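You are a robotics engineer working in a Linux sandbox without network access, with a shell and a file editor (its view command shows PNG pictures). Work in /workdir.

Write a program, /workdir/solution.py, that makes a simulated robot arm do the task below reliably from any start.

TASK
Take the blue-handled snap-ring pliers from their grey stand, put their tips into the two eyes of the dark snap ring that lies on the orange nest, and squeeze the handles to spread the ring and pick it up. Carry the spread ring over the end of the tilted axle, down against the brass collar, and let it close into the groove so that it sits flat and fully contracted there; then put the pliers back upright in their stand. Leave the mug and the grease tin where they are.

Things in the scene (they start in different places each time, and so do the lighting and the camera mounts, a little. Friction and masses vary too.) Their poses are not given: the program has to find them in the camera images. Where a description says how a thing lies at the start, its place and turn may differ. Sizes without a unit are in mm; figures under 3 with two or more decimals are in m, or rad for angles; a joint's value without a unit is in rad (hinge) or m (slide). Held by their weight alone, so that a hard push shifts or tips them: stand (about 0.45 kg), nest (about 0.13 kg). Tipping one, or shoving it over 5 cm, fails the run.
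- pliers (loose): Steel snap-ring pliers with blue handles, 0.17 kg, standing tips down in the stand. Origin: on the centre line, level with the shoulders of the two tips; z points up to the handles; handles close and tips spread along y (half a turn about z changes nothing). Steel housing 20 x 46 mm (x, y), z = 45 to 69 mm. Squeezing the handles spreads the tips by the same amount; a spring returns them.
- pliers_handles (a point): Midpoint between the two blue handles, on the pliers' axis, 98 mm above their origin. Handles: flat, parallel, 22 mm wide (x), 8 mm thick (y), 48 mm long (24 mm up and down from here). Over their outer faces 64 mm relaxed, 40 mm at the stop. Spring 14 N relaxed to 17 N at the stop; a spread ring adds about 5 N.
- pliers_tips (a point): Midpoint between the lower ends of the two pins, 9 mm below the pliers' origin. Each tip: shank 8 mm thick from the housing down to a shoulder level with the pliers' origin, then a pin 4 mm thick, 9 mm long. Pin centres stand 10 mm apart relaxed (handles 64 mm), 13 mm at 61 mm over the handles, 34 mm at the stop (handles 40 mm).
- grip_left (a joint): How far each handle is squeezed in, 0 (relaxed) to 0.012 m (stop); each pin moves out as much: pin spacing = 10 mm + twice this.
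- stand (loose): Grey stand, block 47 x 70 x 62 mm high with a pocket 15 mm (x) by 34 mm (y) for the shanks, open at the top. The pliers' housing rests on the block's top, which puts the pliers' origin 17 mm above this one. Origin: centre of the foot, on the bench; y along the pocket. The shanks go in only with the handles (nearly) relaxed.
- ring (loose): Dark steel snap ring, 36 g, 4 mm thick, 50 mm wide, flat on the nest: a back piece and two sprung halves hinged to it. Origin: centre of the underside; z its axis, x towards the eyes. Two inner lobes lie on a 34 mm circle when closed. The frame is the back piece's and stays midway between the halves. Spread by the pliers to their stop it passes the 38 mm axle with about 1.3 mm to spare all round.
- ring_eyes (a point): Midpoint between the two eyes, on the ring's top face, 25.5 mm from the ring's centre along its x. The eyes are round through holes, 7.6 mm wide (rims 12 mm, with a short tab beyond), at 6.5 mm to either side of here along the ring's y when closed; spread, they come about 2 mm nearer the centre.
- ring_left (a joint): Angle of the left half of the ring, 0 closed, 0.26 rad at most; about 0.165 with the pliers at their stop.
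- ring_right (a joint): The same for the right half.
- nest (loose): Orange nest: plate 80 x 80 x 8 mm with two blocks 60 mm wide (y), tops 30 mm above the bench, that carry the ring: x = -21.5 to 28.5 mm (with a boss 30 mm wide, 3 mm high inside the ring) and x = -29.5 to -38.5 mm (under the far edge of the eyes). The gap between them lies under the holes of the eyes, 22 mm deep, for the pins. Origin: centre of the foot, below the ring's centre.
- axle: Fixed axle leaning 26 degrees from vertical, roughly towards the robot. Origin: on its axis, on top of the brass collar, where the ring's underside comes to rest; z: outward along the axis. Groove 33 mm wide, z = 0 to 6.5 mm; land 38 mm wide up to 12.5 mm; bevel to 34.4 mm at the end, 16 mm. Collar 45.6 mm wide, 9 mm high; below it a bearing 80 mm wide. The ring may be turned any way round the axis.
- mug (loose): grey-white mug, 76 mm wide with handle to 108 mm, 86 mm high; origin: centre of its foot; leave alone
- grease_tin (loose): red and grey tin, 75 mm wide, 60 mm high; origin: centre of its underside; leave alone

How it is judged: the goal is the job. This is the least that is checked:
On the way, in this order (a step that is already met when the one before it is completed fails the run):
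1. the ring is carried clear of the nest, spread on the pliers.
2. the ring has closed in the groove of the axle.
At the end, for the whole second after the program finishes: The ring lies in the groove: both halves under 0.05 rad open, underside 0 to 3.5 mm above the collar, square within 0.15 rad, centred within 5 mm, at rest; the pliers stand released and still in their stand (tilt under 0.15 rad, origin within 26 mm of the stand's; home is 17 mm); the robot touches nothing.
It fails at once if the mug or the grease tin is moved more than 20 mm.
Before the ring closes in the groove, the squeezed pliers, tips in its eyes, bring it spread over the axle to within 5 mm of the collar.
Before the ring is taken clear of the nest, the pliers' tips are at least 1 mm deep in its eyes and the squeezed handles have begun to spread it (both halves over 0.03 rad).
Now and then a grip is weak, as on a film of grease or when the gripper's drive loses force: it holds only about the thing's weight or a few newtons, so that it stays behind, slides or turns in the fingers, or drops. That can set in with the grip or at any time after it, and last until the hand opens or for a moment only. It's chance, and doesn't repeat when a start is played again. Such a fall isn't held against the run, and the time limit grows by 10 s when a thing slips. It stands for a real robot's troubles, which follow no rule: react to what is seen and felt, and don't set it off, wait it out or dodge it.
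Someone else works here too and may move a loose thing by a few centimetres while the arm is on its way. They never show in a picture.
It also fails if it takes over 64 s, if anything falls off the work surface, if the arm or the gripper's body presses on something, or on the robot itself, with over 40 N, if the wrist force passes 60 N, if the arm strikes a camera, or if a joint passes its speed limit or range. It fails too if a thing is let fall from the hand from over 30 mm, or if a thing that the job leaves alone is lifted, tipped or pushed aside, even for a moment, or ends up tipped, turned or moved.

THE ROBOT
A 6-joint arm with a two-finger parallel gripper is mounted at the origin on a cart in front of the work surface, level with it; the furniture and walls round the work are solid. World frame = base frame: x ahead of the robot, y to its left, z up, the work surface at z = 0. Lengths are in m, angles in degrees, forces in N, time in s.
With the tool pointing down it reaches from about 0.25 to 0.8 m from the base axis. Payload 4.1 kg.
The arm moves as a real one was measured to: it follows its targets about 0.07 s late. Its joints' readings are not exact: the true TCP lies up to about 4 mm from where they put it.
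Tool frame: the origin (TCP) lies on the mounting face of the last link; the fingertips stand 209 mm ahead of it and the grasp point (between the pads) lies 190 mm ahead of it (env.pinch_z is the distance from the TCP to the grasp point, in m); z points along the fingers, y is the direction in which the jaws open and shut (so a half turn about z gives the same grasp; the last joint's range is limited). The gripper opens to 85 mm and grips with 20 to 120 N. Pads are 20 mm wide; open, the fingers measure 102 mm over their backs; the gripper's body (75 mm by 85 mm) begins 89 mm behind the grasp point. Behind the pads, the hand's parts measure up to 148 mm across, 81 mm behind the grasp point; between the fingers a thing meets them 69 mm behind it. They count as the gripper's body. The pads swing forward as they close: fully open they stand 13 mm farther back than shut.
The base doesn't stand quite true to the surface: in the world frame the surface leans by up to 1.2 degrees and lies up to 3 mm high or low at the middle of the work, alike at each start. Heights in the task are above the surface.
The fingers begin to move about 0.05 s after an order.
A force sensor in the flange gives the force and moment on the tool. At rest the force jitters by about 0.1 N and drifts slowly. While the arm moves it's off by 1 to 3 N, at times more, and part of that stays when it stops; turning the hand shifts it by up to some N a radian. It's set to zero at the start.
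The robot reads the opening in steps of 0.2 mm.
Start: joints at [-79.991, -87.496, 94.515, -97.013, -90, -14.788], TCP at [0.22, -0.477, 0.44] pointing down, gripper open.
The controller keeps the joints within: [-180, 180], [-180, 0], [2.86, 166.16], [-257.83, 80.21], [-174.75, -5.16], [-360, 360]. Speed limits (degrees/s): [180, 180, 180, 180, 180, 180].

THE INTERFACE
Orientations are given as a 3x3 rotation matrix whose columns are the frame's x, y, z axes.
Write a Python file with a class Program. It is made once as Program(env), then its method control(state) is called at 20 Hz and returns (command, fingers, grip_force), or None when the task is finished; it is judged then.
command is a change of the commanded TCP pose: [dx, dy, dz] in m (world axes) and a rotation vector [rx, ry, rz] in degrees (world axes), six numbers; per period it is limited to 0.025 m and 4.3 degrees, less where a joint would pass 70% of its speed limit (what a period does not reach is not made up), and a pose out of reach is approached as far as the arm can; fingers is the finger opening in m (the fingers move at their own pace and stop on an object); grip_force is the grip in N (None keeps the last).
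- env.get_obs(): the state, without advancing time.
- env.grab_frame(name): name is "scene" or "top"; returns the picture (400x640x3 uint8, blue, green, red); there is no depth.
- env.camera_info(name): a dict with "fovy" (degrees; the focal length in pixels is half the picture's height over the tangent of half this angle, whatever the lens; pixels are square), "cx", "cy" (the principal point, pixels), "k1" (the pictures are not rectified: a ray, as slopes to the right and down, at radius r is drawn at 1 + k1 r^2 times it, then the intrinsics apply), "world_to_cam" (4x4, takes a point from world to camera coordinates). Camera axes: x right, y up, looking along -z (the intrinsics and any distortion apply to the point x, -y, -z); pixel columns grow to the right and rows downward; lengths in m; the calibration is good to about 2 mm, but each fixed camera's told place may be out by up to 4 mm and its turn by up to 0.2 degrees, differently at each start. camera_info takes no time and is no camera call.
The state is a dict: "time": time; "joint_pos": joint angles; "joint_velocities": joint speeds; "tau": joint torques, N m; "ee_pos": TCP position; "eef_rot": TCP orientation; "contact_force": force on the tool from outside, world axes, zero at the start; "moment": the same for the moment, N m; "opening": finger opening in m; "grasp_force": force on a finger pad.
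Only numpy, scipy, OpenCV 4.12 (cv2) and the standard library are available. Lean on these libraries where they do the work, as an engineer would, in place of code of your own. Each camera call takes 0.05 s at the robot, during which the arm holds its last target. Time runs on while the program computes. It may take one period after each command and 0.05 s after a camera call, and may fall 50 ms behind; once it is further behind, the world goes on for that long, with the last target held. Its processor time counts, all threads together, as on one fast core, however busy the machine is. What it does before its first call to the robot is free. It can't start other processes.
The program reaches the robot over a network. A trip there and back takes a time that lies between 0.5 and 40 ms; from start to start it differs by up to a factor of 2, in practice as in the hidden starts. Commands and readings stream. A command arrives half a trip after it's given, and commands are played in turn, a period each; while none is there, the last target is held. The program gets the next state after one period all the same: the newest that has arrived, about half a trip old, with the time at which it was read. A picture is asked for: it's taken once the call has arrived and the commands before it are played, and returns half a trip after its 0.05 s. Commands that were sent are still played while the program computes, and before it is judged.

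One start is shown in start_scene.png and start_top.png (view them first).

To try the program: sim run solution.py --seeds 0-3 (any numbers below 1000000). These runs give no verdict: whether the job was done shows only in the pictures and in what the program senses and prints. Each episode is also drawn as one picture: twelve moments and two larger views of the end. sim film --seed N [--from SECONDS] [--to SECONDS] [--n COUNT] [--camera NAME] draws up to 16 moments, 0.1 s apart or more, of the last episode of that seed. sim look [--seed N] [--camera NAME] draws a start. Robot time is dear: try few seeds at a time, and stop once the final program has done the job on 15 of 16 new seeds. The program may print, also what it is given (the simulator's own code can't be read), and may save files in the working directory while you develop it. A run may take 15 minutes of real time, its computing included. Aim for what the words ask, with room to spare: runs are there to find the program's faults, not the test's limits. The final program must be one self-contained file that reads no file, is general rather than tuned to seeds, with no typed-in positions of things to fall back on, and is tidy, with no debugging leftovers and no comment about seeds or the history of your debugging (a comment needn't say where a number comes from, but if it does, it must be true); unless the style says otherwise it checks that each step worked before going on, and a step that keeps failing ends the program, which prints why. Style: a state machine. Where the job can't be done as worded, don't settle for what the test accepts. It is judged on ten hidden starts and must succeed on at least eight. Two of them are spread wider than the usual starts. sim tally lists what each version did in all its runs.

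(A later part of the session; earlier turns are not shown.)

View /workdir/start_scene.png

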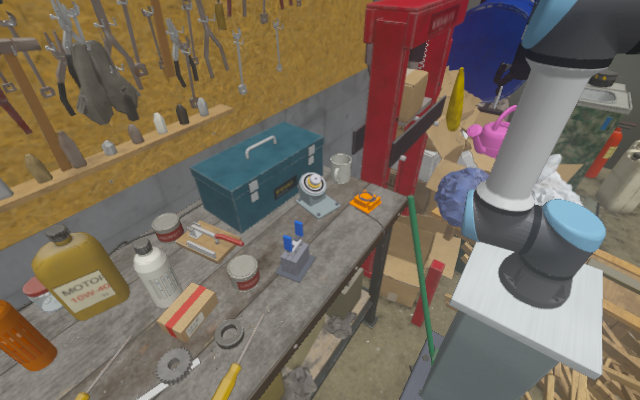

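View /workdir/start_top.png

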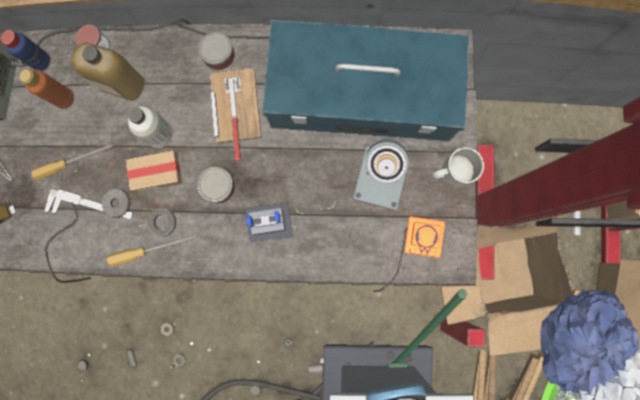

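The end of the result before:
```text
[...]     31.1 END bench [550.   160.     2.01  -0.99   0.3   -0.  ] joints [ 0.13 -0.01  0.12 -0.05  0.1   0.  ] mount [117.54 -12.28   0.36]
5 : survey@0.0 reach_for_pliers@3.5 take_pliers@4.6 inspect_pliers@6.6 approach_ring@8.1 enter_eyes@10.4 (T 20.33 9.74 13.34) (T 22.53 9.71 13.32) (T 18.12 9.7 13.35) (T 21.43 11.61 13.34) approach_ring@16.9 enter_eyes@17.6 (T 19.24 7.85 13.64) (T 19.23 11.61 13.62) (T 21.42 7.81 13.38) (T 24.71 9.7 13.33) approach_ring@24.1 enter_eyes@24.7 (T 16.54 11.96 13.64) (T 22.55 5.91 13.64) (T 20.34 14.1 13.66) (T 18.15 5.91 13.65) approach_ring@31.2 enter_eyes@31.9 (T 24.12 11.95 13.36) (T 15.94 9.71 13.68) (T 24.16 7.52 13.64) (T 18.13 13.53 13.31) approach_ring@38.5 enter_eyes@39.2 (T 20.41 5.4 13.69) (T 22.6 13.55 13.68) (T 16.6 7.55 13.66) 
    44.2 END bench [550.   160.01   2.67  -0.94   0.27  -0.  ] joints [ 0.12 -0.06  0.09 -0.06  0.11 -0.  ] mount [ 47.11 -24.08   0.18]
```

```bash
cd /workdir; for i in 0 1 4; do python3 show.py $i t | tail -n +18|grep -v -E "search| = " | head -28; done; python3 show.py 0 f 20.7 21.6;  python3 show.py 1 f 21.4 22.2
```

```text
  3.0 STATE reach_for_pliers
  3.0    fit#10 scn [-0.17 -0.45  0.17  0.02  0.33  0.1 ] sd [0.12 0.13 0.26 0.09 0.12 0.18] mis [5.21] 0.02s -> [ 0.12  0.37 -0.09 -0.04 -0.3  -0.05] 
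  3.0    fit#11 scn [ 0.79 -0.19] sd [0.11 0.2 ] mis [7.61] 0.01s -> [-0.08  0.02] 
  4.1 STATE take_pliers -> [-0.  0.] 
  6.0    fit#12 scn [ 0.05  0.21 -0.29 -0.29 -0.08] sd [0.11 0.19 0.13 0.2  0.3 ] mis [7.22] 0.01s -> [-0.03 -0.14  0.01  0.03  0.04] 
  6.0 STATE inspect_pliers grip[ -0.29  -0.01 -95.59   0.    -0.07   0.  ]
  7.8    fit#13 top [-2.06 -1.88 -2.12 -2.4  -0.9 ] sd [0.1  0.2  0.07 0.08 0.15] mis [7.48] 0.04s -> [0.16 0.03 0.01 0.1  0.5 ] 
  7.8    fit#14 scn [ 0.38 -0.06  1.15  0.21  0.08] sd [0.32 0.38 1.08 1.27 1.23] mis [5.27] 0.02s -> [-0.22  0.03 -1.01 -0.2  -0.09] 
  7.8 STATE approach_ring grip[  0.44   0.03 -94.96  -0.01  -0.64  -0.  ]
 10.0    fit#15 scn [-0.28  1.06 -0.06  0.96 -0.16] sd [0.08 0.26 0.07 0.09 0.16] mis [6.59] 0.02s -> [ 0.26 -0.47 -0.03 -0.12  0.06] 
 10.0    fit#16 scn [-0.12 -0.08  0.02  0.22  0.03 -0.14] sd [0.11 0.1  0.19 0.13 0.13 0.45] mis [8.98] 0.02s -> [ 0.1   0.05 -0.02 -0.15 -0.04  0.11] 
 10.0 STATE enter_eyes grip[  0.43   0.03 -94.61  -0.01  -0.74  -0.  ]
 11.3   ADV True [25.48  0.03 14.12 -0.    0.   -0.04]
 13.7   ADV True [27.73  0.05  5.4   0.   -0.   -0.04] | [1.4] -> [0.26] 
 13.7 STATE spread_ring grip[  0.29   0.01 -94.54  -0.    -0.74  -0.  ]
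 16.5 STATE inspect_ring grip[  0.29   0.01 -94.54  -0.    -0.74  -0.  ] hang[ 0.   0.  -4.2  0.   0.   0. ]
 16.5    fit#17 top [-1.04 -0.98 -0.23 -0.05  0.15  1.    1.89  0.71] sd [0.22 0.35 0.11 0.12 0.24 0.08 0.11 0.51] mis [7.58] 0.06s -> [ 0.8   0.72  0.16  0.13  0.04 -0.15 -0.27 -0.56] 
 16.5    fit#18 scn [-0.04 -0.11  0.33 -0.62 -0.08  0.37 -1.05 -1.53] sd [0.17 0.29 0.13 0.13 0.16 0.16 0.2  0.92] mis [6.71] 0.06s -> [ 0.06 -0.04 -0.15  0.23  0.06 -0.17  0.23  1.04] 
 18.0 STATE seat_ring grip[  0.14   0.05 -94.7    0.02  -0.51  -0.03] hang[-0.93  0.26 -5.58 -0.01 -0.77 -0.17]
 18.0    fit#19 top [-1.1   0.03  0.06 -0.37  0.18  0.01  0.59  4.07] sd [0.24 0.34 0.12 0.11 0.23 0.15 0.22 1.05] mis [8.34] 0.07s -> [ 0.97 -0.07 -0.09  0.17 -0.1  -0.07 -0.6  -3.51] 
 18.0    fit#20 scn [-0.28 -0.38  0.14 -0.18 -0.24  0.46 -0.86 -3.11] sd [0.21 0.37 0.14 0.15 0.2  0.2  0.24 1.03] mis [7.69] 0.05s -> [ 0.3   0.3  -0.06  0.05  0.16 -0.3   0.51  2.62] 
 21.6   ADV True [ 0.32  0.02 -2.59  0.   -0.03 -0.02]
 21.6 STATE release_ring grip[  0.29   0.13 -94.75  -0.02  -0.45  -0.03] hang[-0.9   0.24 -5.86 -0.01 -0.66 -0.15]
 23.6   ADV False [ 0.58  0.12  9.24  0.   -0.02 -0.03]
 24.4 STATE park_pliers grip[  0.29   0.13 -94.75  -0.02  -0.45  -0.03] hang[-0.9   0.24 -5.86 -0.01 -0.66 -0.15]
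 26.0    fit#21 scn [ 0.04  0.69 -0.25  0.22  0.2 ] sd [0.12 0.23 0.15 0.24 0.33] mis [7.45] 0.02s -> [-0.09 -0.56  0.14 -0.09 -0.2 ] 
 26.0    fit#22 scn [-0.07 -0.11  0.09] sd [0.1  0.09 0.24] mis [4.73] 0.01s -> [ 0.04  0.07 -0.06] 
 27.9   ADV False [ 0.21 -0.04 63.82 -0.02 -0.02 -0.04]
  2.8 STATE reach_for_pliers
  2.8    fit#10 scn [-0.11 -0.39  0.02 -0.06  0.25  0.07] sd [0.11 0.1  0.28 0.08 0.11 0.17] mis [6.08] 0.02s -> [ 0.06  0.31  0.    0.01 -0.24 -0.04] 
  2.8    fit#11 scn [-0.69 -2.07] sd [0.09 0.15] mis [7.06] 0.01s -> [0.09 0.26] 
  3.9 STATE take_pliers -> [-0.  0.] 
  5.9    fit#12 scn [ 0.03 -0.2  -0.44 -0.87 -0.01] sd [0.1  0.18 0.14 0.19 0.27] mis [6.96] 0.02s -> [-0.05  0.04  0.02  0.09  0.01] 
  5.9 STATE inspect_pliers grip[ -0.37  -0.02 -96.15   0.01  -0.01   0.  ]
  7.4    fit#13 top [-1.28 -1.75 -1.02 -1.85 -0.21] sd [0.08 0.18 0.06 0.09 0.17] mis [6.06] 0.04s -> [ 0.18  0.18 -0.02  0.07  0.16] 
  7.4    fit#14 scn [ 0.83 -0.12  0.5  -0.39 -0.12] sd [0.15 0.1  0.19 0.19 0.22] mis [8.68] 0.02s -> [-0.46 -0.08 -0.17  0.15  0.12] 
  7.4 STATE approach_ring grip[ -0.21  -0.03 -95.7    0.02  -0.18   0.  ]
  9.8    fit#15 scn [ 0.2   2.1   0.55  1.21 -0.4 ] sd [0.08 0.2  0.08 0.09 0.13] mis [7.03] 0.03s -> [ 0.24 -0.91 -0.09 -0.07  0.28] 
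  9.8    fit#16 scn [ 0.14  0.04 -0.04 -0.1   0.06  0.3 ] sd [0.11 0.09 0.2  0.15 0.11 0.49] mis [9.26] 0.02s -> [-0.09 -0.01  0.04  0.09 -0.02 -0.22] 
  9.8 STATE enter_eyes grip[  0.12  -0.05 -95.63   0.03  -0.36  -0.  ]
 11.3   ADV True [25.51  0.02 12.82  0.   -0.    0.  ]
 13.9   ADV True [27.5   0.02  4.32  0.    0.    0.  ] | [0.32] -> [0.05] 
 13.9 STATE spread_ring grip[  0.07  -0.05 -95.62   0.03  -0.35  -0.  ]
 17.0 STATE inspect_ring grip[  0.07  -0.05 -95.62   0.03  -0.35  -0.  ] hang[ 0.   0.  -4.2  0.   0.   0. ]
 17.0    fit#17 top [ 0.26 -0.47 -0.11  0.14 -0.05 -1.12  2.43  2.05] sd [0.21 0.43 0.11 0.15 0.28 0.14 0.19 0.69] mis [8.11] 0.08s -> [-0.28  0.36 -0.02  0.12  0.18  0.23 -0.57 -1.54] 
 17.0    fit#18 scn [ 0.32  0.87 -0.26 -0.27 -0.19 -0.24 -1.44 -2.95] sd [0.13 0.13 0.22 0.24 0.2  0.37 0.32 0.96] mis [6.61] 0.06s -> [-0.34 -0.75  0.16  0.15  0.09  0.06  0.54  2.02] 
 18.6 STATE seat_ring grip[ -0.18  -0.09 -96.07   0.02  -0.31   0.02] hang[-0.77 -0.19 -6.03  0.01 -0.68  0.12]
 18.6    fit#19 top [ 0.18 -0.39 -0.04 -0.29 -0.07 -0.08  0.18  2.16] sd [0.22 0.39 0.11 0.14 0.29 0.17 0.21 0.77] mis [8.61] 0.07s -> [-0.17  0.3   0.04  0.13  0.11  0.05 -0.23 -1.56] 
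 18.6    fit#20 scn [ 0.51  0.91 -0.15 -0.28 -0.29  0.26 -0.37 -1.95] sd [0.15 0.15 0.17 0.2  0.17 0.27 0.24 0.78] mis [6.73] 0.06s -> [-0.49 -0.8   0.11  0.23  0.23 -0.24  0.19  1.5 ] 
 22.1   ADV False [ 0.34 -0.08 -3.1  -0.01 -0.04 -0.01]
 23.8 STATE seat_ring grip[ -0.02  -0.14 -96.28   0.03  -0.35   0.02] hang[-0.86 -0.18 -6.15  0.01 -0.39  0.12]
 23.8    fit#21 top [ 0.22 -0.69 -0.14 -0.23 -0.24 -0.09  0.09  1.88] sd [0.22 0.38 0.11 0.14 0.27 0.17 0.21 0.69] mis [8.51] 0.07s -> [-0.21  0.59  0.1   0.16  0.23  0.04 -0.14 -0.35] 
 23.8    fit#22 scn [ 0.48  0.79 -0.1  -0.26 -0.19  0.21 -0.29 -2.32] sd [0.14 0.13 0.17 0.2  0.17 0.26 0.23 0.76] mis [6.72] 0.06s -> [-0.45 -0.7   0.08  0.21  0.15 -0.18  0.08  1.39] 
 27.3   ADV False [ 0.36 -0.09 -3.11 -0.01 -0.05 -0.01]
 29.1 STATE seat_ring grip[  0.08  -0.19 -96.49   0.05  -0.41   0.02] hang[-0.99 -0.23 -6.27  0.01  0.56  0.13]
 29.1    fit#23 top [ 0.19 -0.4   0.03 -0.31 -0.14 -0.01  0.39  1.82] sd [0.21 0.37 0.11 0.13 0.25 0.17 0.21 0.7 ] mis [8.1] 0.06s -> [-0.17  0.35 -0.01  0.18  0.15  0.02 -0.18 -0.42] 
  2.9 STATE reach_for_pliers
  2.9    fit#10 scn [-0.12 -0.18  0.23  0.04  0.22  0.03] sd [0.12 0.08 0.31 0.08 0.07 0.21] mis [5.85] 0.02s -> [ 0.09  0.16 -0.16 -0.04 -0.17 -0.  ] 
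  2.9    fit#11 scn [ 1.   -1.65] sd [0.1 0.2] mis [7.43] 0.01s -> [-0.09  0.21] 
  4.0 STATE take_pliers -> [0. 0.] 
  5.9    fit#12 scn [ 0.13  0.25 -1.85 -0.51 -0.1 ] sd [0.11 0.22 0.13 0.11 0.26] mis [7.88] 0.02s -> [-0.24 -0.26  0.11  0.03 -0.01] 
  5.9 STATE inspect_pliers grip[ -2.61  -0.04 -96.93   0.02  -0.18   0.  ]
  7.6    fit#13 top [-1.43 -2.1  -1.4  -1.78 -0.03] sd [0.05 0.14 0.05 0.06 0.12] mis [5.28] 0.04s -> [0.1  0.26 0.   0.04 0.04] 
  7.6    fit#14 scn [ 0.51  1.07  0.68  0.59 -0.75] sd [0.74 0.67 0.34 0.46 0.56] mis [7.13] 0.02s -> [-0.16 -0.73 -0.36 -0.27  0.69] 
  7.6 STATE approach_ring grip[ -2.69  -0.03 -96.64   0.02  -0.3   -0.  ]
  9.8    fit#15 scn [-0.19  0.24 -0.04 -0.46 -0.26] sd [0.1  0.19 0.08 0.09 0.13] mis [6.57] 0.02s -> [ 0.1  -0.37  0.02  0.12  0.18] 
  9.8    fit#16 scn [ 0.15  0.03  0.01 -0.07 -0.11  0.65] sd [0.11 0.09 0.2  0.16 0.11 0.6 ] mis [9.3] 0.02s -> [-0.09 -0.04  0.01  0.09  0.08 -0.5 ] 
  9.8 STATE enter_eyes grip[ -2.49  -0.04 -96.92   0.02  -0.42   0.  ]
 11.1   ADV True [25.5   0.02 14.57 -0.    0.01  0.  ]
 13.4   ADV True [27.76  0.03  5.92  0.    0.    0.  ] | [1.92] -> [0.33] 
 13.4 STATE spread_ring grip[ -2.56  -0.04 -96.82   0.02  -0.38  -0.  ]
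 16.3 STATE inspect_ring grip[ -2.56  -0.04 -96.82   0.02  -0.38  -0.  ] hang[ 0.   0.  -4.2  0.   0.   0. ]
 16.3    fit#17 top [-0.72 -0.59 -0.23 -0.03 -0.03  0.44  1.94  1.5 ] sd [0.15 0.3  0.07 0.09 0.15 0.07 0.1  0.43] mis [5.49] 0.06s -> [ 0.52  0.43  0.15  0.14  0.18 -0.09 -0.31 -0.55] 
 16.3    fit#18 scn [ 0.57  0.14 -0.28 -0.74 -0.24  0.02 -1.05 -0.93] sd [0.15 0.21 0.11 0.12 0.15 0.18 0.21 0.9 ] mis [6.5] 0.05s -> [-0.65 -0.22  0.21  0.37  0.19 -0.08  0.24  0.61] 
 17.8 STATE seat_ring grip[ -2.68  -0.08 -97.21   0.04  -0.26  -0.01] hang[-1.09  0.05 -5.76 -0.    0.83 -0.03]
 17.8    fit#19 top [-0.11  1.22  0.04 -0.22  0.12  0.03  0.26  2.64] sd [0.51 0.82 0.12 0.12 0.19 0.14 0.2  0.92] mis [7.65] 0.06s -> [ 0.11 -1.13 -0.05  0.08 -0.08 -0.04 -0.31 -2.25] 
 17.8    fit#20 scn [ 0.56  0.24 -0.1  -0.38 -0.3   0.15 -0.17 -1.65] sd [0.18 0.28 0.13 0.14 0.2  0.26 0.27 1.1 ] mis [8.16] 0.05s -> [-0.53 -0.24  0.1   0.28  0.25 -0.11  0.08  1.48] 
 21.4   ADV True [ 0.34  0.02 -2.95  0.01 -0.03  0.01]
 21.4 STATE release_ring grip[ -2.44  -0.09 -97.29   0.04  -0.23  -0.  ] hang[-1.19  0.05 -5.79 -0.    1.18 -0.03]
 23.4   ADV False [ 0.89  0.23  8.89  0.   -0.02  0.  ]
 24.2 STATE park_pliers grip[ -2.44  -0.09 -97.29   0.04  -0.23  -0.  ] hang[-1.19  0.05 -5.79 -0.    1.18 -0.03]
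 25.6    fit#21 scn [ 0.04  0.29 -0.32  0.19 -0.05] sd [0.11 0.23 0.15 0.12 0.28] mis [8.11] 0.02s -> [-0.12 -0.24  0.17 -0.07  0.02] 
 25.6    fit#22 scn [ 0.05 -0.16  0.01] sd [0.08 0.05 0.23] mis [4.43] 0.00s -> [-0.03  0.11 -0.01] 
 27.5   ADV False [ 0.24  0.05 63.87 -0.   -0.03  0.  ]
seat_ring 20.74 [507.52 241.37 339.72] [-3.9 -1.  -4. ] [ 0.33  1.16 -0.02] 36.0 36.7 38.5
seat_ring 20.79 [507.71 241.31 339.33] [-3.5 -1.3 -3.6] [ 0.33  1.16 -0.02] 36.0 36.7 38.5
seat_ring 20.84 [507.89 241.24 338.92] [-3.4 -1.2 -3.4] [ 0.32  1.17 -0.02] 36.0 36.7 38.5
seat_ring 20.89 [508.08 241.18 338.52] [-3.6 -1.5 -3.7] [ 0.33  1.18 -0.02] 36.0 36.7 38.5
seat_ring 20.94 [508.26 241.12 338.11] [-3.9 -1.5 -3.8] [ 0.33  1.18 -0.03] 36.0 36.7 38.5
seat_ring 20.99 [508.45 241.05 337.72] [-3.7 -1.2 -3.6] [ 0.32  1.17 -0.03] 36.0 36.7 38.5
seat_ring 21.04 [508.64 240.99 337.32] [-3.9 -1.1 -3.5] [ 0.33  1.17 -0.02] 36.0 36.7 38.5
seat_ring 21.09 [508.82 240.93 336.91] [-3.2 -1.1 -3.6] [ 0.32  1.17 -0.03] 36.0 36.7 38.5
seat_ring 21.14 [509.01 240.87 336.51] [-3.7 -0.7 -3.3] [ 0.33  1.17 -0.02] 36.0 36.7 38.5
seat_ring 21.19 [509.19 240.8  336.11] [-3.3 -1.1 -3.1] [ 0.33  1.18 -0.01] 36.0 36.7 38.5
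seat_ring 21.24 [509.38 240.74 335.71] [-3.5 -1.1 -3.2] [ 0.33  1.19 -0.03] 36.0 36.7 38.5
seat_ring 21.29 [509.56 240.68 335.31] [-3.5 -0.5 -3.6] [ 0.33  1.21 -0.03] 36.0 36.7 38.5
seat_ring 21.34 [509.74 240.62 334.92] [-5.  -0.9 -1.8] [ 0.3   1.39 -0.07] 36.0 36.7 38.8
seat_ring 21.39 [509.9  240.58 334.6 ] [-7.1 -0.5  0.3] [ 0.25  1.69 -0.15] 36.0 36.7 39.2
seat_ring 21.44 [509.98 240.55 334.38] [-7.4 -0.2  1. ] [ 0.24  1.72 -0.16] 36.0 36.7 39.3
seat_ring 21.49 [509.93 240.57 334.45] [-6.6 -0.4 -0.6] [ 0.23  1.63 -0.14] 36.0 36.7 39.1
seat_ring 21.54 [509.89 240.58 334.54] [-6.4 -0.7 -0.6] [ 0.22  1.62 -0.14] 36.0 36.7 39.1
seat_ring 21.59 [509.88 240.58 334.56] [-6.2 -0.8 -1. ] [ 0.23  1.62 -0.14] 36.0 36.7 39.1
seat_ring 21.42 [384.04  83.5  344.4 ] [-0.4  4.  -0.3] [-0.26  1.02  0.05] 36.0 36.7 38.1
seat_ring 21.47 [384.23  83.55 344.  ] [-0.6  3.7 -0.7] [-0.26  1.01  0.05] 36.0 36.7 38.1
seat_ring 21.52 [384.42  83.59 343.6 ] [-0.8  4.  -0.7] [-0.26  1.03  0.05] 36.0 36.7 38.1
seat_ring 21.57 [384.61  83.63 343.2 ] [-0.7  3.5 -0.6] [-0.26  1.02  0.05] 36.0 36.7 38.1
seat_ring 21.62 [384.79  83.68 342.79] [-0.8  3.9 -0.5] [-0.27  1.02  0.05] 36.0 36.7 38.1
seat_ring 21.67 [384.98  83.73 342.39] [-0.7  3.8 -0.3] [-0.26  1.02  0.05] 36.0 36.7 38.1
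seat_ring 21.72 [385.17  83.77 341.98] [-0.6  3.7 -0.5] [-0.27  1.01  0.05] 36.0 36.7 38.1
seat_ring 21.77 [385.35  83.82 341.58] [-0.5  3.8 -0.4] [-0.26  1.02  0.05] 36.0 36.7 38.1
seat_ring 21.82 [385.54  83.86 341.18] [-0.1  4.1 -0.2] [-0.27  1.03  0.05] 36.0 36.7 38.1
seat_ring 21.87 [385.73  83.91 340.77] [-0.8  3.4 -0.1] [-0.27  1.04  0.06] 36.0 36.7 38.1
seat_ring 21.92 [385.91  83.95 340.37] [-1.   3.9 -0.3] [-0.27  1.05  0.06] 36.0 36.7 38.1
seat_ring 21.97 [386.07  83.99 340.02] [-1.7  3.7  0.2] [-0.27  1.14  0.06] 36.0 36.7 38.3
seat_ring 22.02 [386.13  84.01 339.9 ] [-2.3  3.7  0.5] [-0.28  1.27  0.07] 36.0 36.7 38.4
seat_ring 22.07 [386.13  84.01 339.89] [-1.9  3.8  1. ] [-0.25  1.28  0.08] 36.0 36.7 38.4
seat_ring 22.12 [386.1   84.01 339.89] [-1.9  3.9  0.5] [-0.24  1.21  0.07] 36.0 36.7 38.4
seat_ring 22.17 [386.06  83.99 339.94] [-1.2  3.9  0.3] [-0.22  1.12  0.08] 36.0 36.7 38.3
```

```bash
cd /workdir; python3 - <<'E'
from ed import *
edit('self.arm_error() @ self.arm.tcp @ self','self.arm_error() @ self.arm.tcp @ self.belief["tool"] @ self',
'@ pads @ inv(self.arm.pads_on_tcp(opening))','@ pads @ inv(self.belief["tool"] @ self.arm.pads_on_tcp(opening))',
'''        belief.reset("bench"''','''        belief.reset("tool", SAME, doubt((0.5, 0.5, 1.5)))
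        belief.reset("bench"''',
'(1, 5)  # as it shows in the pictures','(0, RING_THICKNESS)','(5, 8))','(4, 7))','(-29, 29), (8, 29.6)),\n              box','(-29, 29), (7, 28.8)),\n              box','(8, 29.6)','(7, 28.8)','(NEST_HEIGHT, 33)','(28.8, 32)',
'''        step, self.sent = difference(self.target, self.sent), self.target
''','''        step = difference(self.target, self.sent)
        step /= max(1, norm(step[:3]) / 0.024, norm(step[3:]) / (4.2 * DEG))
        self.sent = displaced(self.sent, step)
''','goal, speed=0.55','goal, speed=0.45',
'''            yield
        yield from self.wait()
''','''            yield
        yield from self.wait()
        if separation(self.tcp, self.target) > 3:  # the controller cut a step short
            yield from self.wait()
            self.sent = self.tcp
            yield from self.wait(0.5)
''','AXLE_LENGTH + 5, -9','AXLE_LENGTH + 9, -9')
E
cat > t9.py <<'E'
from off import *
def go(sd,tool,sig,feel):
    L=pickle.load(open(f'data/r{sd}.pkl','rb'));w,R=run(sd,lambda w:w.belief.reset('tool',shift(*tool),doubt(sig)));T=np.array([l[1]['time'] for l in L['log']])
    adv=[L['log'][np.abs(T-float(l.split()[0])).argmin()-1][1] for l in L['txt'] if 'ADV' in l]
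    def load(i):
        t,st,p,b=L['pics'][i];w.arm.read(st);w.pictures.update({k:v.astype(np.float32) for k,v in p.items()});return list(p)
    load(1);w.follow_parked_pliers();w.watch_fingers()
    w.arm.read([l[1] for l in L['log'] if l[0]=='take_pliers'][19]);w.note_grasp()
    for i in(2,3,4):w.watch_pliers(load(i))
    w.follow_nest();w.arm.read(adv[{3:11}.get(sd,1)]);o=offset(w.lying_ring(),w.held_pliers());t0=six(w.belief['tool'])[:3]
    w.feel_height(w.held_pliers,w.lying_ring,13 if sd in(2,5) else 4)
    print(sd,o,offset(w.lying_ring(),w.held_pliers()),'tool',t0,six(w.belief['tool'])[:3],'pitch %.2f'%six(w.belief['grip'])[4],w.belief.x[w.belief.slots['joints']]/DEG,six(w.belief['bench'])[2:5],six(w.belief['mount'])[2:3])
for tool,sig in eval(sys.argv[1]):
    for sd in(0,1,4,3,2,5):go(sd,tool,sig,1)
    print()
E
OMP_NUM_THREADS=1 python3 t9.py "[((0,0,0),(0,0,0)),((0,0,0),(2,2,6))]"
```

```text
0 [27.87  0.01  4.6 ] [27.66  0.09  4.11] tool [0. 0. 0.] [0. 0. 0.] pitch -0.69 [ 0.08  0.01 -0.01  0.    0.08 -0.  ] [ 2.48 -0.89  0.32] [0.03]
1 [27.61 -0.05  3.66] [27.74 -0.17  3.95] tool [0. 0. 0.] [0. 0. 0.] pitch -0.38 [ 0.15 -0.08  0.07  0.02  0.03 -0.  ] [ 2.95 -0.87  0.29] [0.31]
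4 [27.92 -0.07  5.2 ] [27.54  0.23  4.21] tool [0. 0. 0.] [0. 0. 0.] pitch -0.41 [ 0.14  0.    0.07 -0.05  0.05  0.  ] [ 2.35 -0.96  0.32] [-0.04]
3 [25.63  1.22  4.31] [25.56  1.32  4.05] tool [0. 0. 0.] [0. 0. 0.] pitch -0.08 [ 0.08 -0.04  0.06 -0.04  0.04 -0.  ] [ 2.71 -0.9   0.28] [0.39]
2 [27.03  7.97 13.21] [26.97  8.   13.04] tool [0. 0. 0.] [0. 0. 0.] pitch -0.31 [ 0.1   0.02  0.01 -0.02  0.09  0.  ] [ 2.21 -0.83  0.25] [0.25]
5 [22.73  9.66 12.59] [22.96  9.56 12.93] tool [0. 0. 0.] [0. 0. 0.] pitch -0.26 [ 0.08 -0.04  0.1  -0.04  0.08 -0.  ] [ 2.53 -1.04  0.27] [-0.13]

0 [27.45  0.05  4.32] [27.29  0.12  4.05] tool [-0.01  0.23 -1.77] [ 0.13  0.09 -1.86] pitch -0.64 [ 0.05  0.05  0.02  0.06  0.06 -0.  ] [ 3.12 -0.91  0.32] [-0.]
1 [26.96  0.71  2.94] [27.48  0.18  3.89] tool [ 0.65 -0.57 -1.81] [ 0.21 -0.19 -1.79] pitch -0.32 [ 0.1   0.    0.11  0.07  0.06 -0.  ] [ 2.86 -0.89  0.28] [0.37]
4 [27.64  0.1   4.98] [27.27  0.37  4.16] tool [ 0.89 -1.19 -1.23] [ 0.89 -1.17 -1.45] pitch -0.30 [0.1  0.05 0.07 0.01 0.03 0.  ] [ 2.78 -0.98  0.31] [-0.08]
3 [25.29  1.36  4.15] [25.26  1.41  4.02] tool [-0.31  0.05 -1.98] [-0.28  0.01 -2.  ] pitch 0.04 [ 0.07  0.03  0.05  0.01  0.05 -0.  ] [ 3.19 -0.9   0.26] [0.34]
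2 [26.46  8.15 12.92] [26.49  8.13 12.99] tool [-0.09 -0.75 -1.4 ] [-0.12 -0.71 -1.39] pitch -0.20 [0.09 0.05 0.02 0.04 0.07 0.  ] [ 2.57 -0.83  0.23] [0.22]
5 [21.95  9.73 12.41] [22.37  9.53 12.91] tool [-0.28 -1.69 -1.64] [-0.53 -1.47 -1.63] pitch -0.20 [ 0.05  0.04  0.06  0.01  0.04 -0.  ] [ 2.73 -1.03  0.25] [-0.15]
```

```bash
cd /workdir; python3 - <<'E'
from ed import *
edit('"tool", SAME, doubt((0.5, 0.5, 1.5))','"tool", shift(z=-1.8), doubt((0.6, 0.6, 1))','0.16, 0.002), np.array([-0.9, 0.25, 0])','0.16, 0.003), np.array([-0.93, 0.28, 0])',
'(0.15, 0.4, 0.2)','(0.15, 0.3, 0.2)','''    # Where to try the pins, in mm from where the eyes are believed to be.
    TRIES = np.r_[[(0, 0)], circle(2.2, 6)[[0, 3, 1, 4, 2, 5]], circle(4.4, 12)[np.arange(12) * 5 % 12]]''',
'''    # Where to try the pins, in mm from the eyes as seen; by touch they lie a little farther out.
    TRIES = (0.8, 0) + np.r_[[(0, 0)], circle(2, 6)[[0, 3, 1, 4, 2, 5]], circle(4, 12)[np.arange(12) * 5 % 12]]''',
'''        for _ in range(4):
            if self.tries ==''','''        way_up = []
        for _ in range(4):
            if self.tries ==''','self.carry(self.over_eyes(2.5) @','self.carry(*way_up, self.over_eyes(2.5) @',
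'''            yield from arm.move(shift(z=PIN_LENGTH + 2.5 - shoulders) @ arm.target)
            if not touched:
                break
''','''            if touched and self.tries == 1 and abs(shoulders - PIN_LENGTH) < 2:
                world.feel_height(world.held_pliers, world.lying_ring, RING_THICKNESS + PIN_LENGTH - 0.2)
            way_up = [world.held_pliers() @ shift(z=PIN_LENGTH + 2.5 - shoulders)]
            if not touched:
                break
        yield from self.carry(*way_up)
''')
E
python3 go.py 1,2,5-10; for i in 1 2 5 6 7 8 9 10; do python3 show.py $i b; done
```

```text
seed 1: ran (32.07 s, 2.06 s of it while the program computed)
  peaks (forces smoothed over 0.04 s; joint_speed as a share of its limit): {'wrist_N': 8.22, 'joint_speed': 0.41}
    Done: the ring is in the groove and the pliers are back in their stand
seed 2: ran (31.78 s, 2.01 s of it while the program computed)
  peaks (forces smoothed over 0.04 s; joint_speed as a share of its limit): {'wrist_N': 7.38, 'joint_speed': 0.49}
    Done: the ring is in the groove and the pliers are back in their stand
seed 5: ran (32.57 s, 1.95 s of it while the program computed)
  peaks (forces smoothed over 0.04 s; joint_speed as a share of its limit): {'wrist_N': 8.15, 'joint_speed': 0.54}
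    Done: the ring is in the groove and the pliers are back in their stand
seed 6: ran (32.68 s, 2.06 s of it while the program computed)
  peaks (forces smoothed over 0.04 s; joint_speed as a share of its limit): {'wrist_N': 7.98, 'joint_speed': 0.54}
    Done: the ring is in the groove and the pliers are back in their stand
seed 7: ran (33.17 s, 1.99 s of it while the program computed)
  peaks (forces smoothed over 0.04 s; joint_speed as a share of its limit): {'wrist_N': 7.79, 'joint_speed': 0.5}
    Done: the ring is in the groove and the pliers are back in their stand
seed 8: ran (32.97 s, 2.06 s of it while the program computed)
  peaks (forces smoothed over 0.04 s; joint_speed as a share of its limit): {'wrist_N': 8.25, 'joint_speed': 0.52}
    Done: the ring is in the groove and the pliers are back in their stand
seed 9: ran (35.15 s, 2.03 s of it while the program computed)
  peaks (forces smoothed over 0.04 s; joint_speed as a share of its limit): {'wrist_N': 8.3, 'joint_speed': 0.5}
    Done: the ring is in the groove and the pliers are back in their stand
seed 10: ran (32.23 s, 1.91 s of it while the program computed)
  peaks (forces smoothed over 0.04 s; joint_speed as a share of its limit): {'wrist_N': 7.39, 'joint_speed': 0.54}
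    Done: the ring is in the groove and the pliers are back in their stand
seed 1 drawn, picture: /workdir/pics/film_30_1.png
seed 2 drawn, picture: /workdir/pics/film_30_2.png
seed 5 drawn, picture: /workdir/pics/film_30_5.png
seed 6 drawn, picture: /workdir/pics/film_30_6.png
seed 7 drawn, picture: /workdir/pics/film_30_7.png
seed 8 drawn, picture: /workdir/pics/film_30_8.png
seed 9 drawn, picture: /workdir/pics/film_30_9.png
seed 10 drawn, picture: /workdir/pics/film_30_10.png
8 run
1 : survey@0.0 reach_for_pliers@3.1 take_pliers@4.2 inspect_pliers@6.2 approach_ring@7.7 enter_eyes@10.1 (T 26.35 0.06 3.23) spread_ring@12.8 inspect_ring@15.9 seat_ring@17.4 (T 0.28 -0.01 -2.46) release_ring@21.0 park_pliers@23.8 (T 0.07 0.05 17.26) let_go@29.0 
    30.6 END bench [550.   160.     3.09  -0.87   0.27  -0.  ] joints [ 0.08 -0.02  0.11  0.07  0.08 -0.  ] mount [-21.48 -40.39   0.41]
2 : survey@0.0 reach_for_pliers@3.5 take_pliers@4.7 inspect_pliers@6.6 approach_ring@8.2 enter_eyes@10.4 (T 26.39 0.09 3.9) spread_ring@13.0 inspect_ring@15.8 seat_ring@17.3 (T 0.31 -0.02 -1.91) release_ring@20.8 park_pliers@23.6 (T -0. 0.09 17.22) let_go@28.7 
    30.3 END bench [550.   160.     2.79  -0.87   0.22   0.  ] joints [0.11 0.05 0.04 0.06 0.05 0.01] mount [72.34 42.88  0.39]
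5 : survey@0.0 reach_for_pliers@4.0 take_pliers@5.1 inspect_pliers@7.1 approach_ring@8.6 enter_eyes@10.9 (T 26.36 0.05 3.29) spread_ring@13.6 inspect_ring@16.5 seat_ring@18.1 (T 0.25 -0.02 -2.4) release_ring@21.6 park_pliers@24.4 (T 0.05 0.1 17.27) let_go@29.5 
    31.1 END bench [550.   160.     3.12  -1.03   0.26   0.  ] joints [0.08 0.02 0.08 0.06 0.07 0.  ] mount [ 46.75 -24.37  -0.04]
6 : survey@0.0 reach_for_pliers@4.1 take_pliers@5.2 inspect_pliers@7.2 approach_ring@8.8 enter_eyes@11.0 (T 26.54 -0.06 4.23) spread_ring@13.6 inspect_ring@16.6 seat_ring@18.1 (T 0.35 -0.02 -2.49) release_ring@21.7 park_pliers@24.4 (T -0.03 0.11 17.25) let_go@29.6 
    31.2 END bench [550.   160.01   3.34  -0.97   0.27   0.  ] joints [ 0.15  0.01  0.06  0.09  0.11 -0.  ] mount [ 95.53 -25.64   0.29]
7 : survey@0.0 reach_for_pliers@3.8 take_pliers@4.9 inspect_pliers@6.8 approach_ring@8.9 enter_eyes@11.1 (T 26.31 0.08 3.33) spread_ring@13.8 inspect_ring@16.7 seat_ring@18.3 (T 0.31 0. -1.69) release_ring@21.8 park_pliers@24.5 (T 0.14 -0.05 17.22) let_go@30.1 
    31.7 END bench [550.   160.     2.83  -0.88   0.31  -0.  ] joints [0.08 0.01 0.08 0.01 0.09 0.  ] mount [31.35 39.36  0.76]
8 : survey@0.0 reach_for_pliers@4.0 take_pliers@5.2 inspect_pliers@7.1 approach_ring@8.7 enter_eyes@11.1 (T 26.5 0.07 3.45) spread_ring@13.8 inspect_ring@16.8 seat_ring@18.3 (T 0.3 -0.02 -2.51) release_ring@21.9 park_pliers@24.7 (T -0.02 0.07 16.91) let_go@29.9 
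    31.5 END bench [550.   160.     3.11  -0.93   0.26   0.  ] joints [ 0.04 -0.02  0.09  0.07  0.06 -0.  ] mount [25.69 29.05 -0.02]
9 : survey@0.0 reach_for_pliers@4.1 take_pliers@5.3 inspect_pliers@7.2 approach_ring@9.0 enter_eyes@11.7 (T 26.4 0.07 12.34) (T 28.29 -0.01 4.51) spread_ring@15.4 inspect_ring@18.8 seat_ring@20.4 (T 0.3 -0.04 -2.1) release_ring@23.9 park_pliers@26.7 (T -0.03 0.04 16.94) let_go@32.0 
    33.7 END bench [550.   159.99   2.56  -0.9    0.28  -0.  ] joints [ 0.1  -0.03  0.11  0.14  0.05 -0.  ] mount [113.57 -28.32   0.21]
10 : survey@0.0 reach_for_pliers@3.4 take_pliers@4.5 inspect_pliers@6.4 approach_ring@8.2 enter_eyes@10.4 (T 26.34 0.06 3.3) spread_ring@13.1 inspect_ring@15.9 seat_ring@17.4 (T 0.38 0. -2.9) release_ring@21.1 park_pliers@23.8 (T 0.13 -0.03 17.11) let_go@29.1 
    30.8 END bench [550.   160.     3.31  -0.89   0.21   0.  ] joints [0.06 0.03 0.06 0.02 0.08 0.  ] mount [118.28 -42.2    0.35]
```

```bash
cd /workdir; cat > ends.py <<'E'
from off import *
rows=[]
for sd in sys.argv[1:]:
    L=pickle.load(open(f'data/r{sd}.pkl','rb'));t,st,p,b=L['pics'][-1];d={n:(L['info'][n],[p[n]]) for n in p};d['st']=st;e=Env(d);w=World(e,Arm(e));w.belief.__dict__.update(b);r=[]
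    for n,T,h in(('top',w.axle(),22),('scene',w.axle(),18),('scene',w.stand()@shift(z=80),42)):
        u,v=w.cameras[n].project((inv(w.belief[n])@T)[:3,3]).astype(int);r.append(cv2.resize(p[n][v-h:v+h,u-h:u+h],(220,220),interpolation=cv2.INTER_CUBIC))
    cv2.putText(r[0],sd,(3,18),0,.6,(0,0,255),2);rows.append(np.hstack(r))
rows+=[rows[0]*0]*(-len(rows)%3);cv2.imwrite('pics/z.png',np.vstack([np.hstack(rows[i:i+3]) for i in range(0,len(rows),3)]))
E
python3 ends.py 1 2 5 6 7 8 9 10
```

View /workdir/pics/z.png

View /workdir/pics/film_30_9.png

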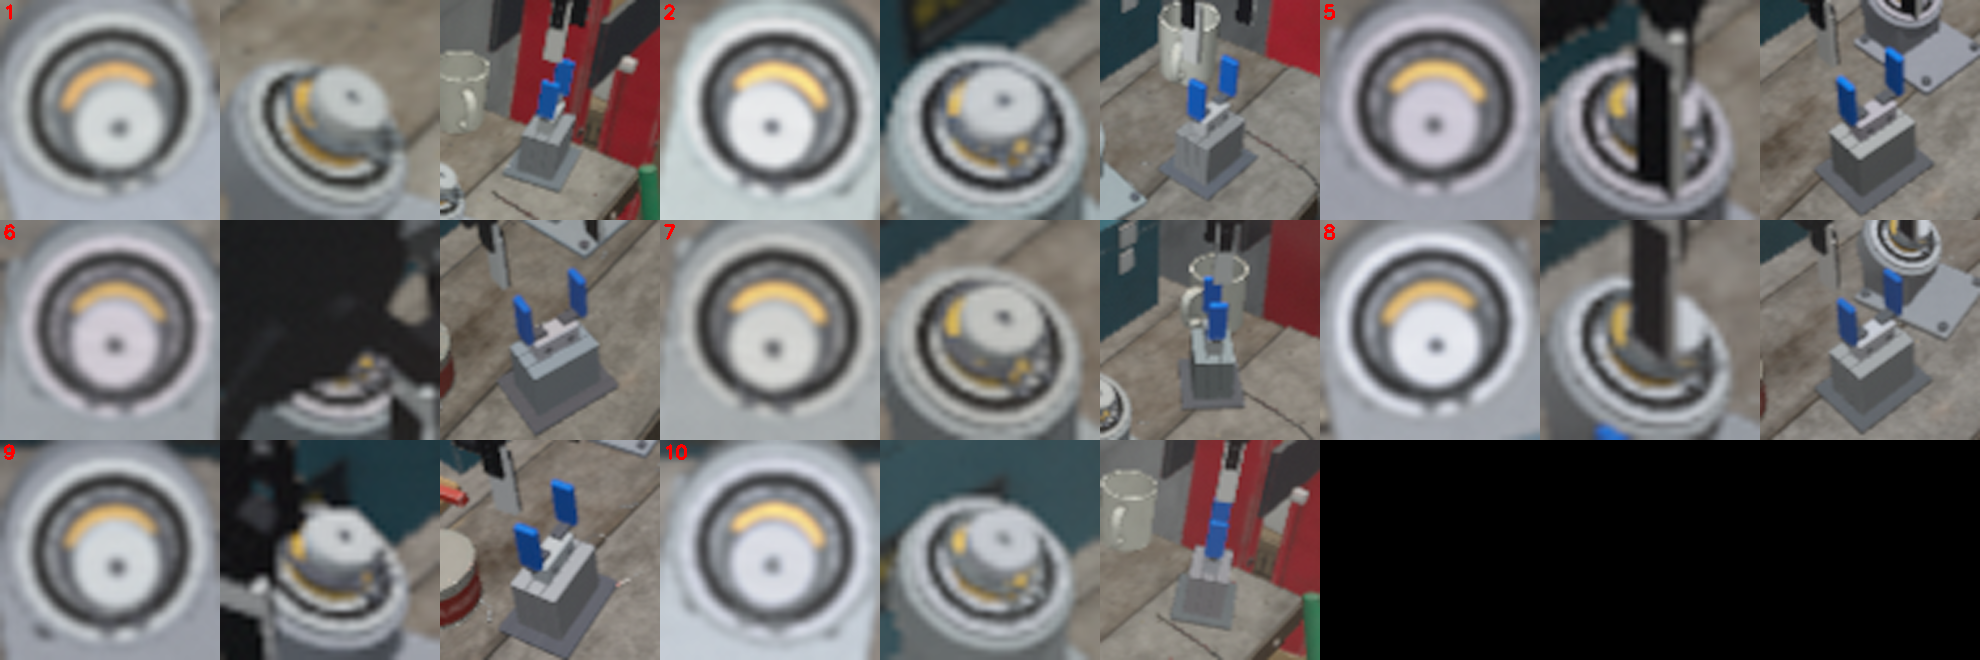

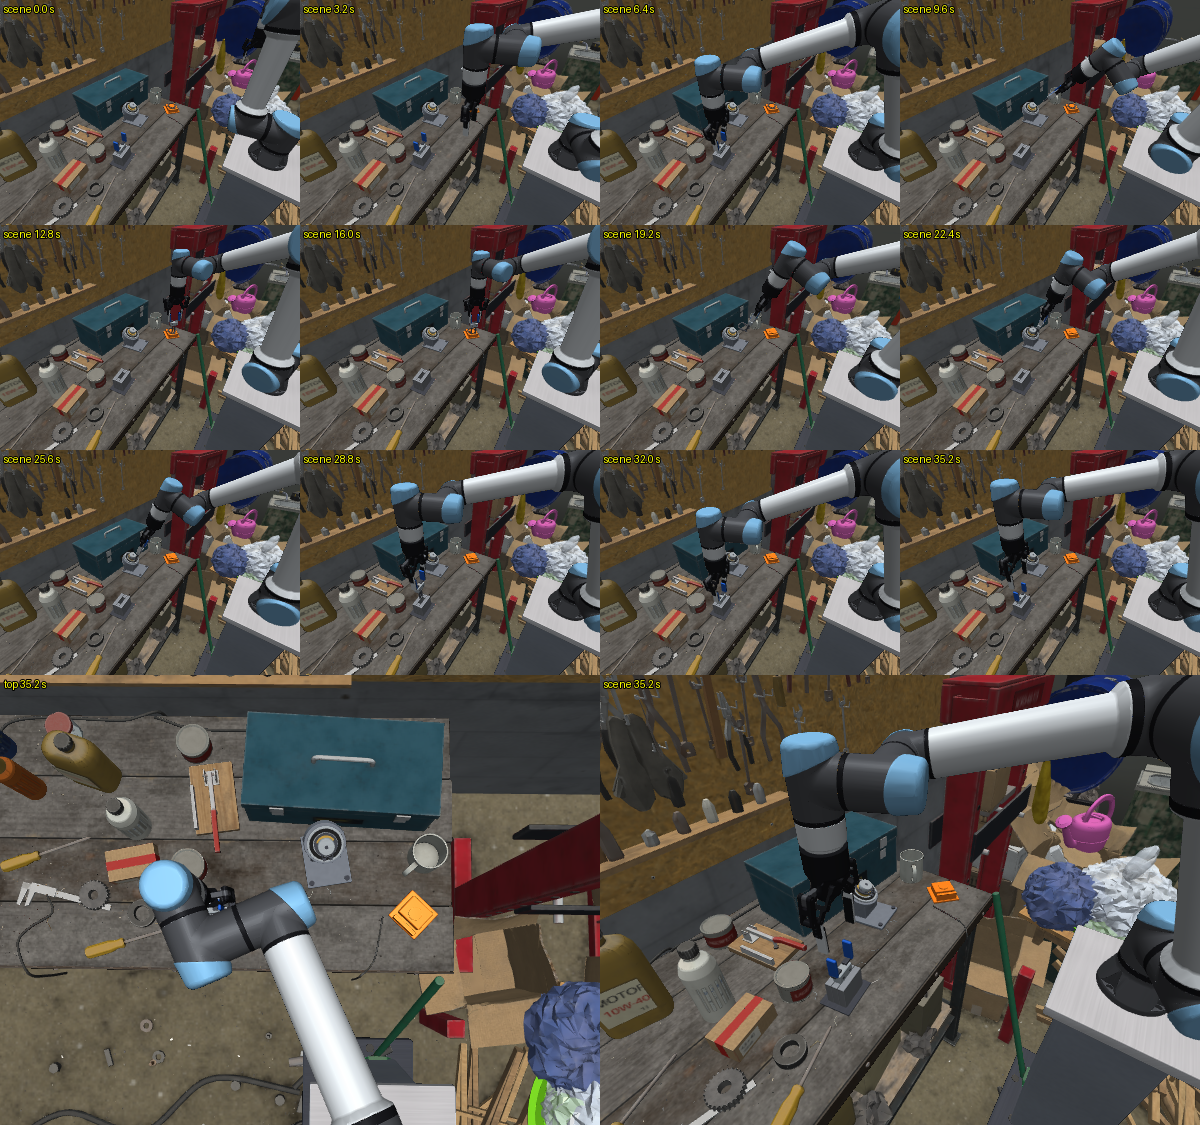

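```bash
cd /workdir; python3 go.py 11-20 | grep -v drawn; for i in $(seq 11 20); do python3 show.py $i b|head -1; done
```

```text
seed 11: ran (32.43 s, 2.05 s of it while the program computed)
  peaks (forces smoothed over 0.04 s; joint_speed as a share of its limit): {'wrist_N': 8.85, 'joint_speed': 0.47}
    Done: the ring is in the groove and the pliers are back in their stand
seed 12: ran (31.89 s, 2.01 s of it while the program computed)
  peaks (forces smoothed over 0.04 s; joint_speed as a share of its limit): {'wrist_N': 9.67, 'joint_speed': 0.51}
    Done: the ring is in the groove and the pliers are back in their stand
seed 13: ran (31.97 s, 1.99 s of it while the program computed)
  peaks (forces smoothed over 0.04 s; joint_speed as a share of its limit): {'wrist_N': 5.78, 'joint_speed': 0.53}
    Done: the ring is in the groove and the pliers are back in their stand
seed 14: ran (35.74 s, 2.08 s of it while the program computed)
  peaks (forces smoothed over 0.04 s; joint_speed as a share of its limit): {'wrist_N': 9.74, 'joint_speed': 0.5}
    Done: the ring is in the groove and the pliers are back in their stand
seed 15: ran (33.81 s, 2.02 s of it while the program computed)
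  peaks (forces smoothed over 0.04 s; joint_speed as a share of its limit): {'wrist_N': 6.39, 'joint_speed': 0.5}
    Done: the ring is in the groove and the pliers are back in their stand
seed 16: ran (31.89 s, 1.96 s of it while the program computed)
  peaks (forces smoothed over 0.04 s; joint_speed as a share of its limit): {'wrist_N': 9.97, 'joint_speed': 0.43}
    Done: the ring is in the groove and the pliers are back in their stand
seed 17: ran (32.82 s, 2.08 s of it while the program computed)
  peaks (forces smoothed over 0.04 s; joint_speed as a share of its limit): {'wrist_N': 8.48, 'joint_speed': 0.54}
    Done: the ring is in the groove and the pliers are back in their stand
seed 18: ran (33.16 s, 2.02 s of it while the program computed)
  peaks (forces smoothed over 0.04 s; joint_speed as a share of its limit): {'wrist_N': 7.91, 'joint_speed': 0.47}
    Done: the ring is in the groove and the pliers are back in their stand
seed 19: ran (32.51 s, 1.93 s of it while the program computed)
  peaks (forces smoothed over 0.04 s; joint_speed as a share of its limit): {'wrist_N': 9.48, 'joint_speed': 0.49}
    Done: the ring is in the groove and the pliers are back in their stand
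seed 20: ran (32.37 s, 1.95 s of it while the program computed)
  peaks (forces smoothed over 0.04 s; joint_speed as a share of its limit): {'wrist_N': 6.84, 'joint_speed': 0.51}
    Done: the ring is in the groove and the pliers are back in their stand
10 run
11 : survey@0.0 reach_for_pliers@3.9 take_pliers@5.1 inspect_pliers@7.0 approach_ring@8.6 enter_eyes@10.9 (T 26.37 -0.01 4.05) spread_ring@13.5 inspect_ring@16.6 seat_ring@18.1 (T 0.28 -0.02 -1.17) release_ring@21.5 park_pliers@24.3 (T 0. 0.07 17.33) let_go@29.3 
12 : survey@0.0 reach_for_pliers@3.3 take_pliers@4.4 inspect_pliers@6.3 approach_ring@7.8 enter_eyes@10.1 (T 26.35 0.02 3.52) spread_ring@12.8 inspect_ring@15.7 seat_ring@17.3 (T 0.3 -0. -2.06) release_ring@20.8 park_pliers@23.6 (T 0.07 0.06 16.8) let_go@28.8 
13 : survey@0.0 reach_for_pliers@3.6 take_pliers@4.7 inspect_pliers@6.6 approach_ring@8.3 enter_eyes@10.5 (T 26.39 0.05 4.23) spread_ring@13.1 inspect_ring@15.9 seat_ring@17.4 (T 0.31 -0. -2.01) release_ring@20.9 park_pliers@23.7 (T 0.12 0.07 17.08) let_go@28.9 
14 : survey@0.0 reach_for_pliers@4.1 take_pliers@5.2 inspect_pliers@7.2 approach_ring@8.9 enter_eyes@11.3 (T 26.34 0.02 4.26) spread_ring@13.9 inspect_ring@17.0 seat_ring@18.5 (T 0.32 -0.04 -1.99) release_ring@22.0 (T 0.09 -0.01 -2.13) release_ring@24.9 (T 0.77 -0.14 -1.04) park_pliers@27.3 (T 0.09 0.1 17.07) let_go@32.6 
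15 : survey@0.0 reach_for_pliers@4.0 take_pliers@5.2 inspect_pliers@7.2 approach_ring@8.8 enter_eyes@11.5 (T 26.47 -0.09 3.29) spread_ring@14.2 inspect_ring@17.8 seat_ring@19.3 (T 0.38 -0. -2.49) release_ring@22.9 park_pliers@25.6 (T 0.11 0.11 17.1) let_go@30.7 
16 : survey@0.0 reach_for_pliers@3.1 take_pliers@4.3 inspect_pliers@6.2 approach_ring@7.8 enter_eyes@10.1 (T 26.37 -0.02 3.28) spread_ring@12.8 inspect_ring@15.8 seat_ring@17.3 (T 0.32 -0.02 -2.45) release_ring@20.9 park_pliers@23.6 (T -0.04 0.01 17.41) let_go@28.8 
17 : survey@0.0 reach_for_pliers@4.0 take_pliers@5.2 inspect_pliers@7.1 approach_ring@8.8 enter_eyes@11.2 (T 26.36 -0.05 4.08) spread_ring@13.7 inspect_ring@16.7 seat_ring@18.3 (T 0.42 -0.01 -2.14) release_ring@21.9 park_pliers@24.6 (T 0.05 0.11 17.26) let_go@29.7 
18 : survey@0.0 reach_for_pliers@3.9 take_pliers@5.1 inspect_pliers@7.0 approach_ring@8.9 enter_eyes@11.2 (T 26.37 -0.02 3.02) spread_ring@13.9 inspect_ring@16.9 seat_ring@18.4 (T 0.37 0. -2.09) release_ring@22.0 park_pliers@24.8 (T 0.2 0.02 17.25) let_go@30.1 
19 : survey@0.0 reach_for_pliers@3.8 take_pliers@4.9 inspect_pliers@6.9 approach_ring@8.6 enter_eyes@10.8 (T 26.39 -0. 3.36) spread_ring@13.5 inspect_ring@16.5 seat_ring@18.0 (T 0.36 0. -1.66) release_ring@21.5 park_pliers@24.2 (T 0.13 0.08 17.34) let_go@29.4 
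20 : survey@0.0 reach_for_pliers@4.0 take_pliers@5.2 inspect_pliers@7.1 approach_ring@8.8 enter_eyes@10.9 (T 26.27 -0.01 3.95) spread_ring@13.5 inspect_ring@16.4 seat_ring@17.9 (T 0.25 -0.03 -1.17) release_ring@21.3 park_pliers@24.1 (T 0.09 0.06 17.18) let_go@29.3
```

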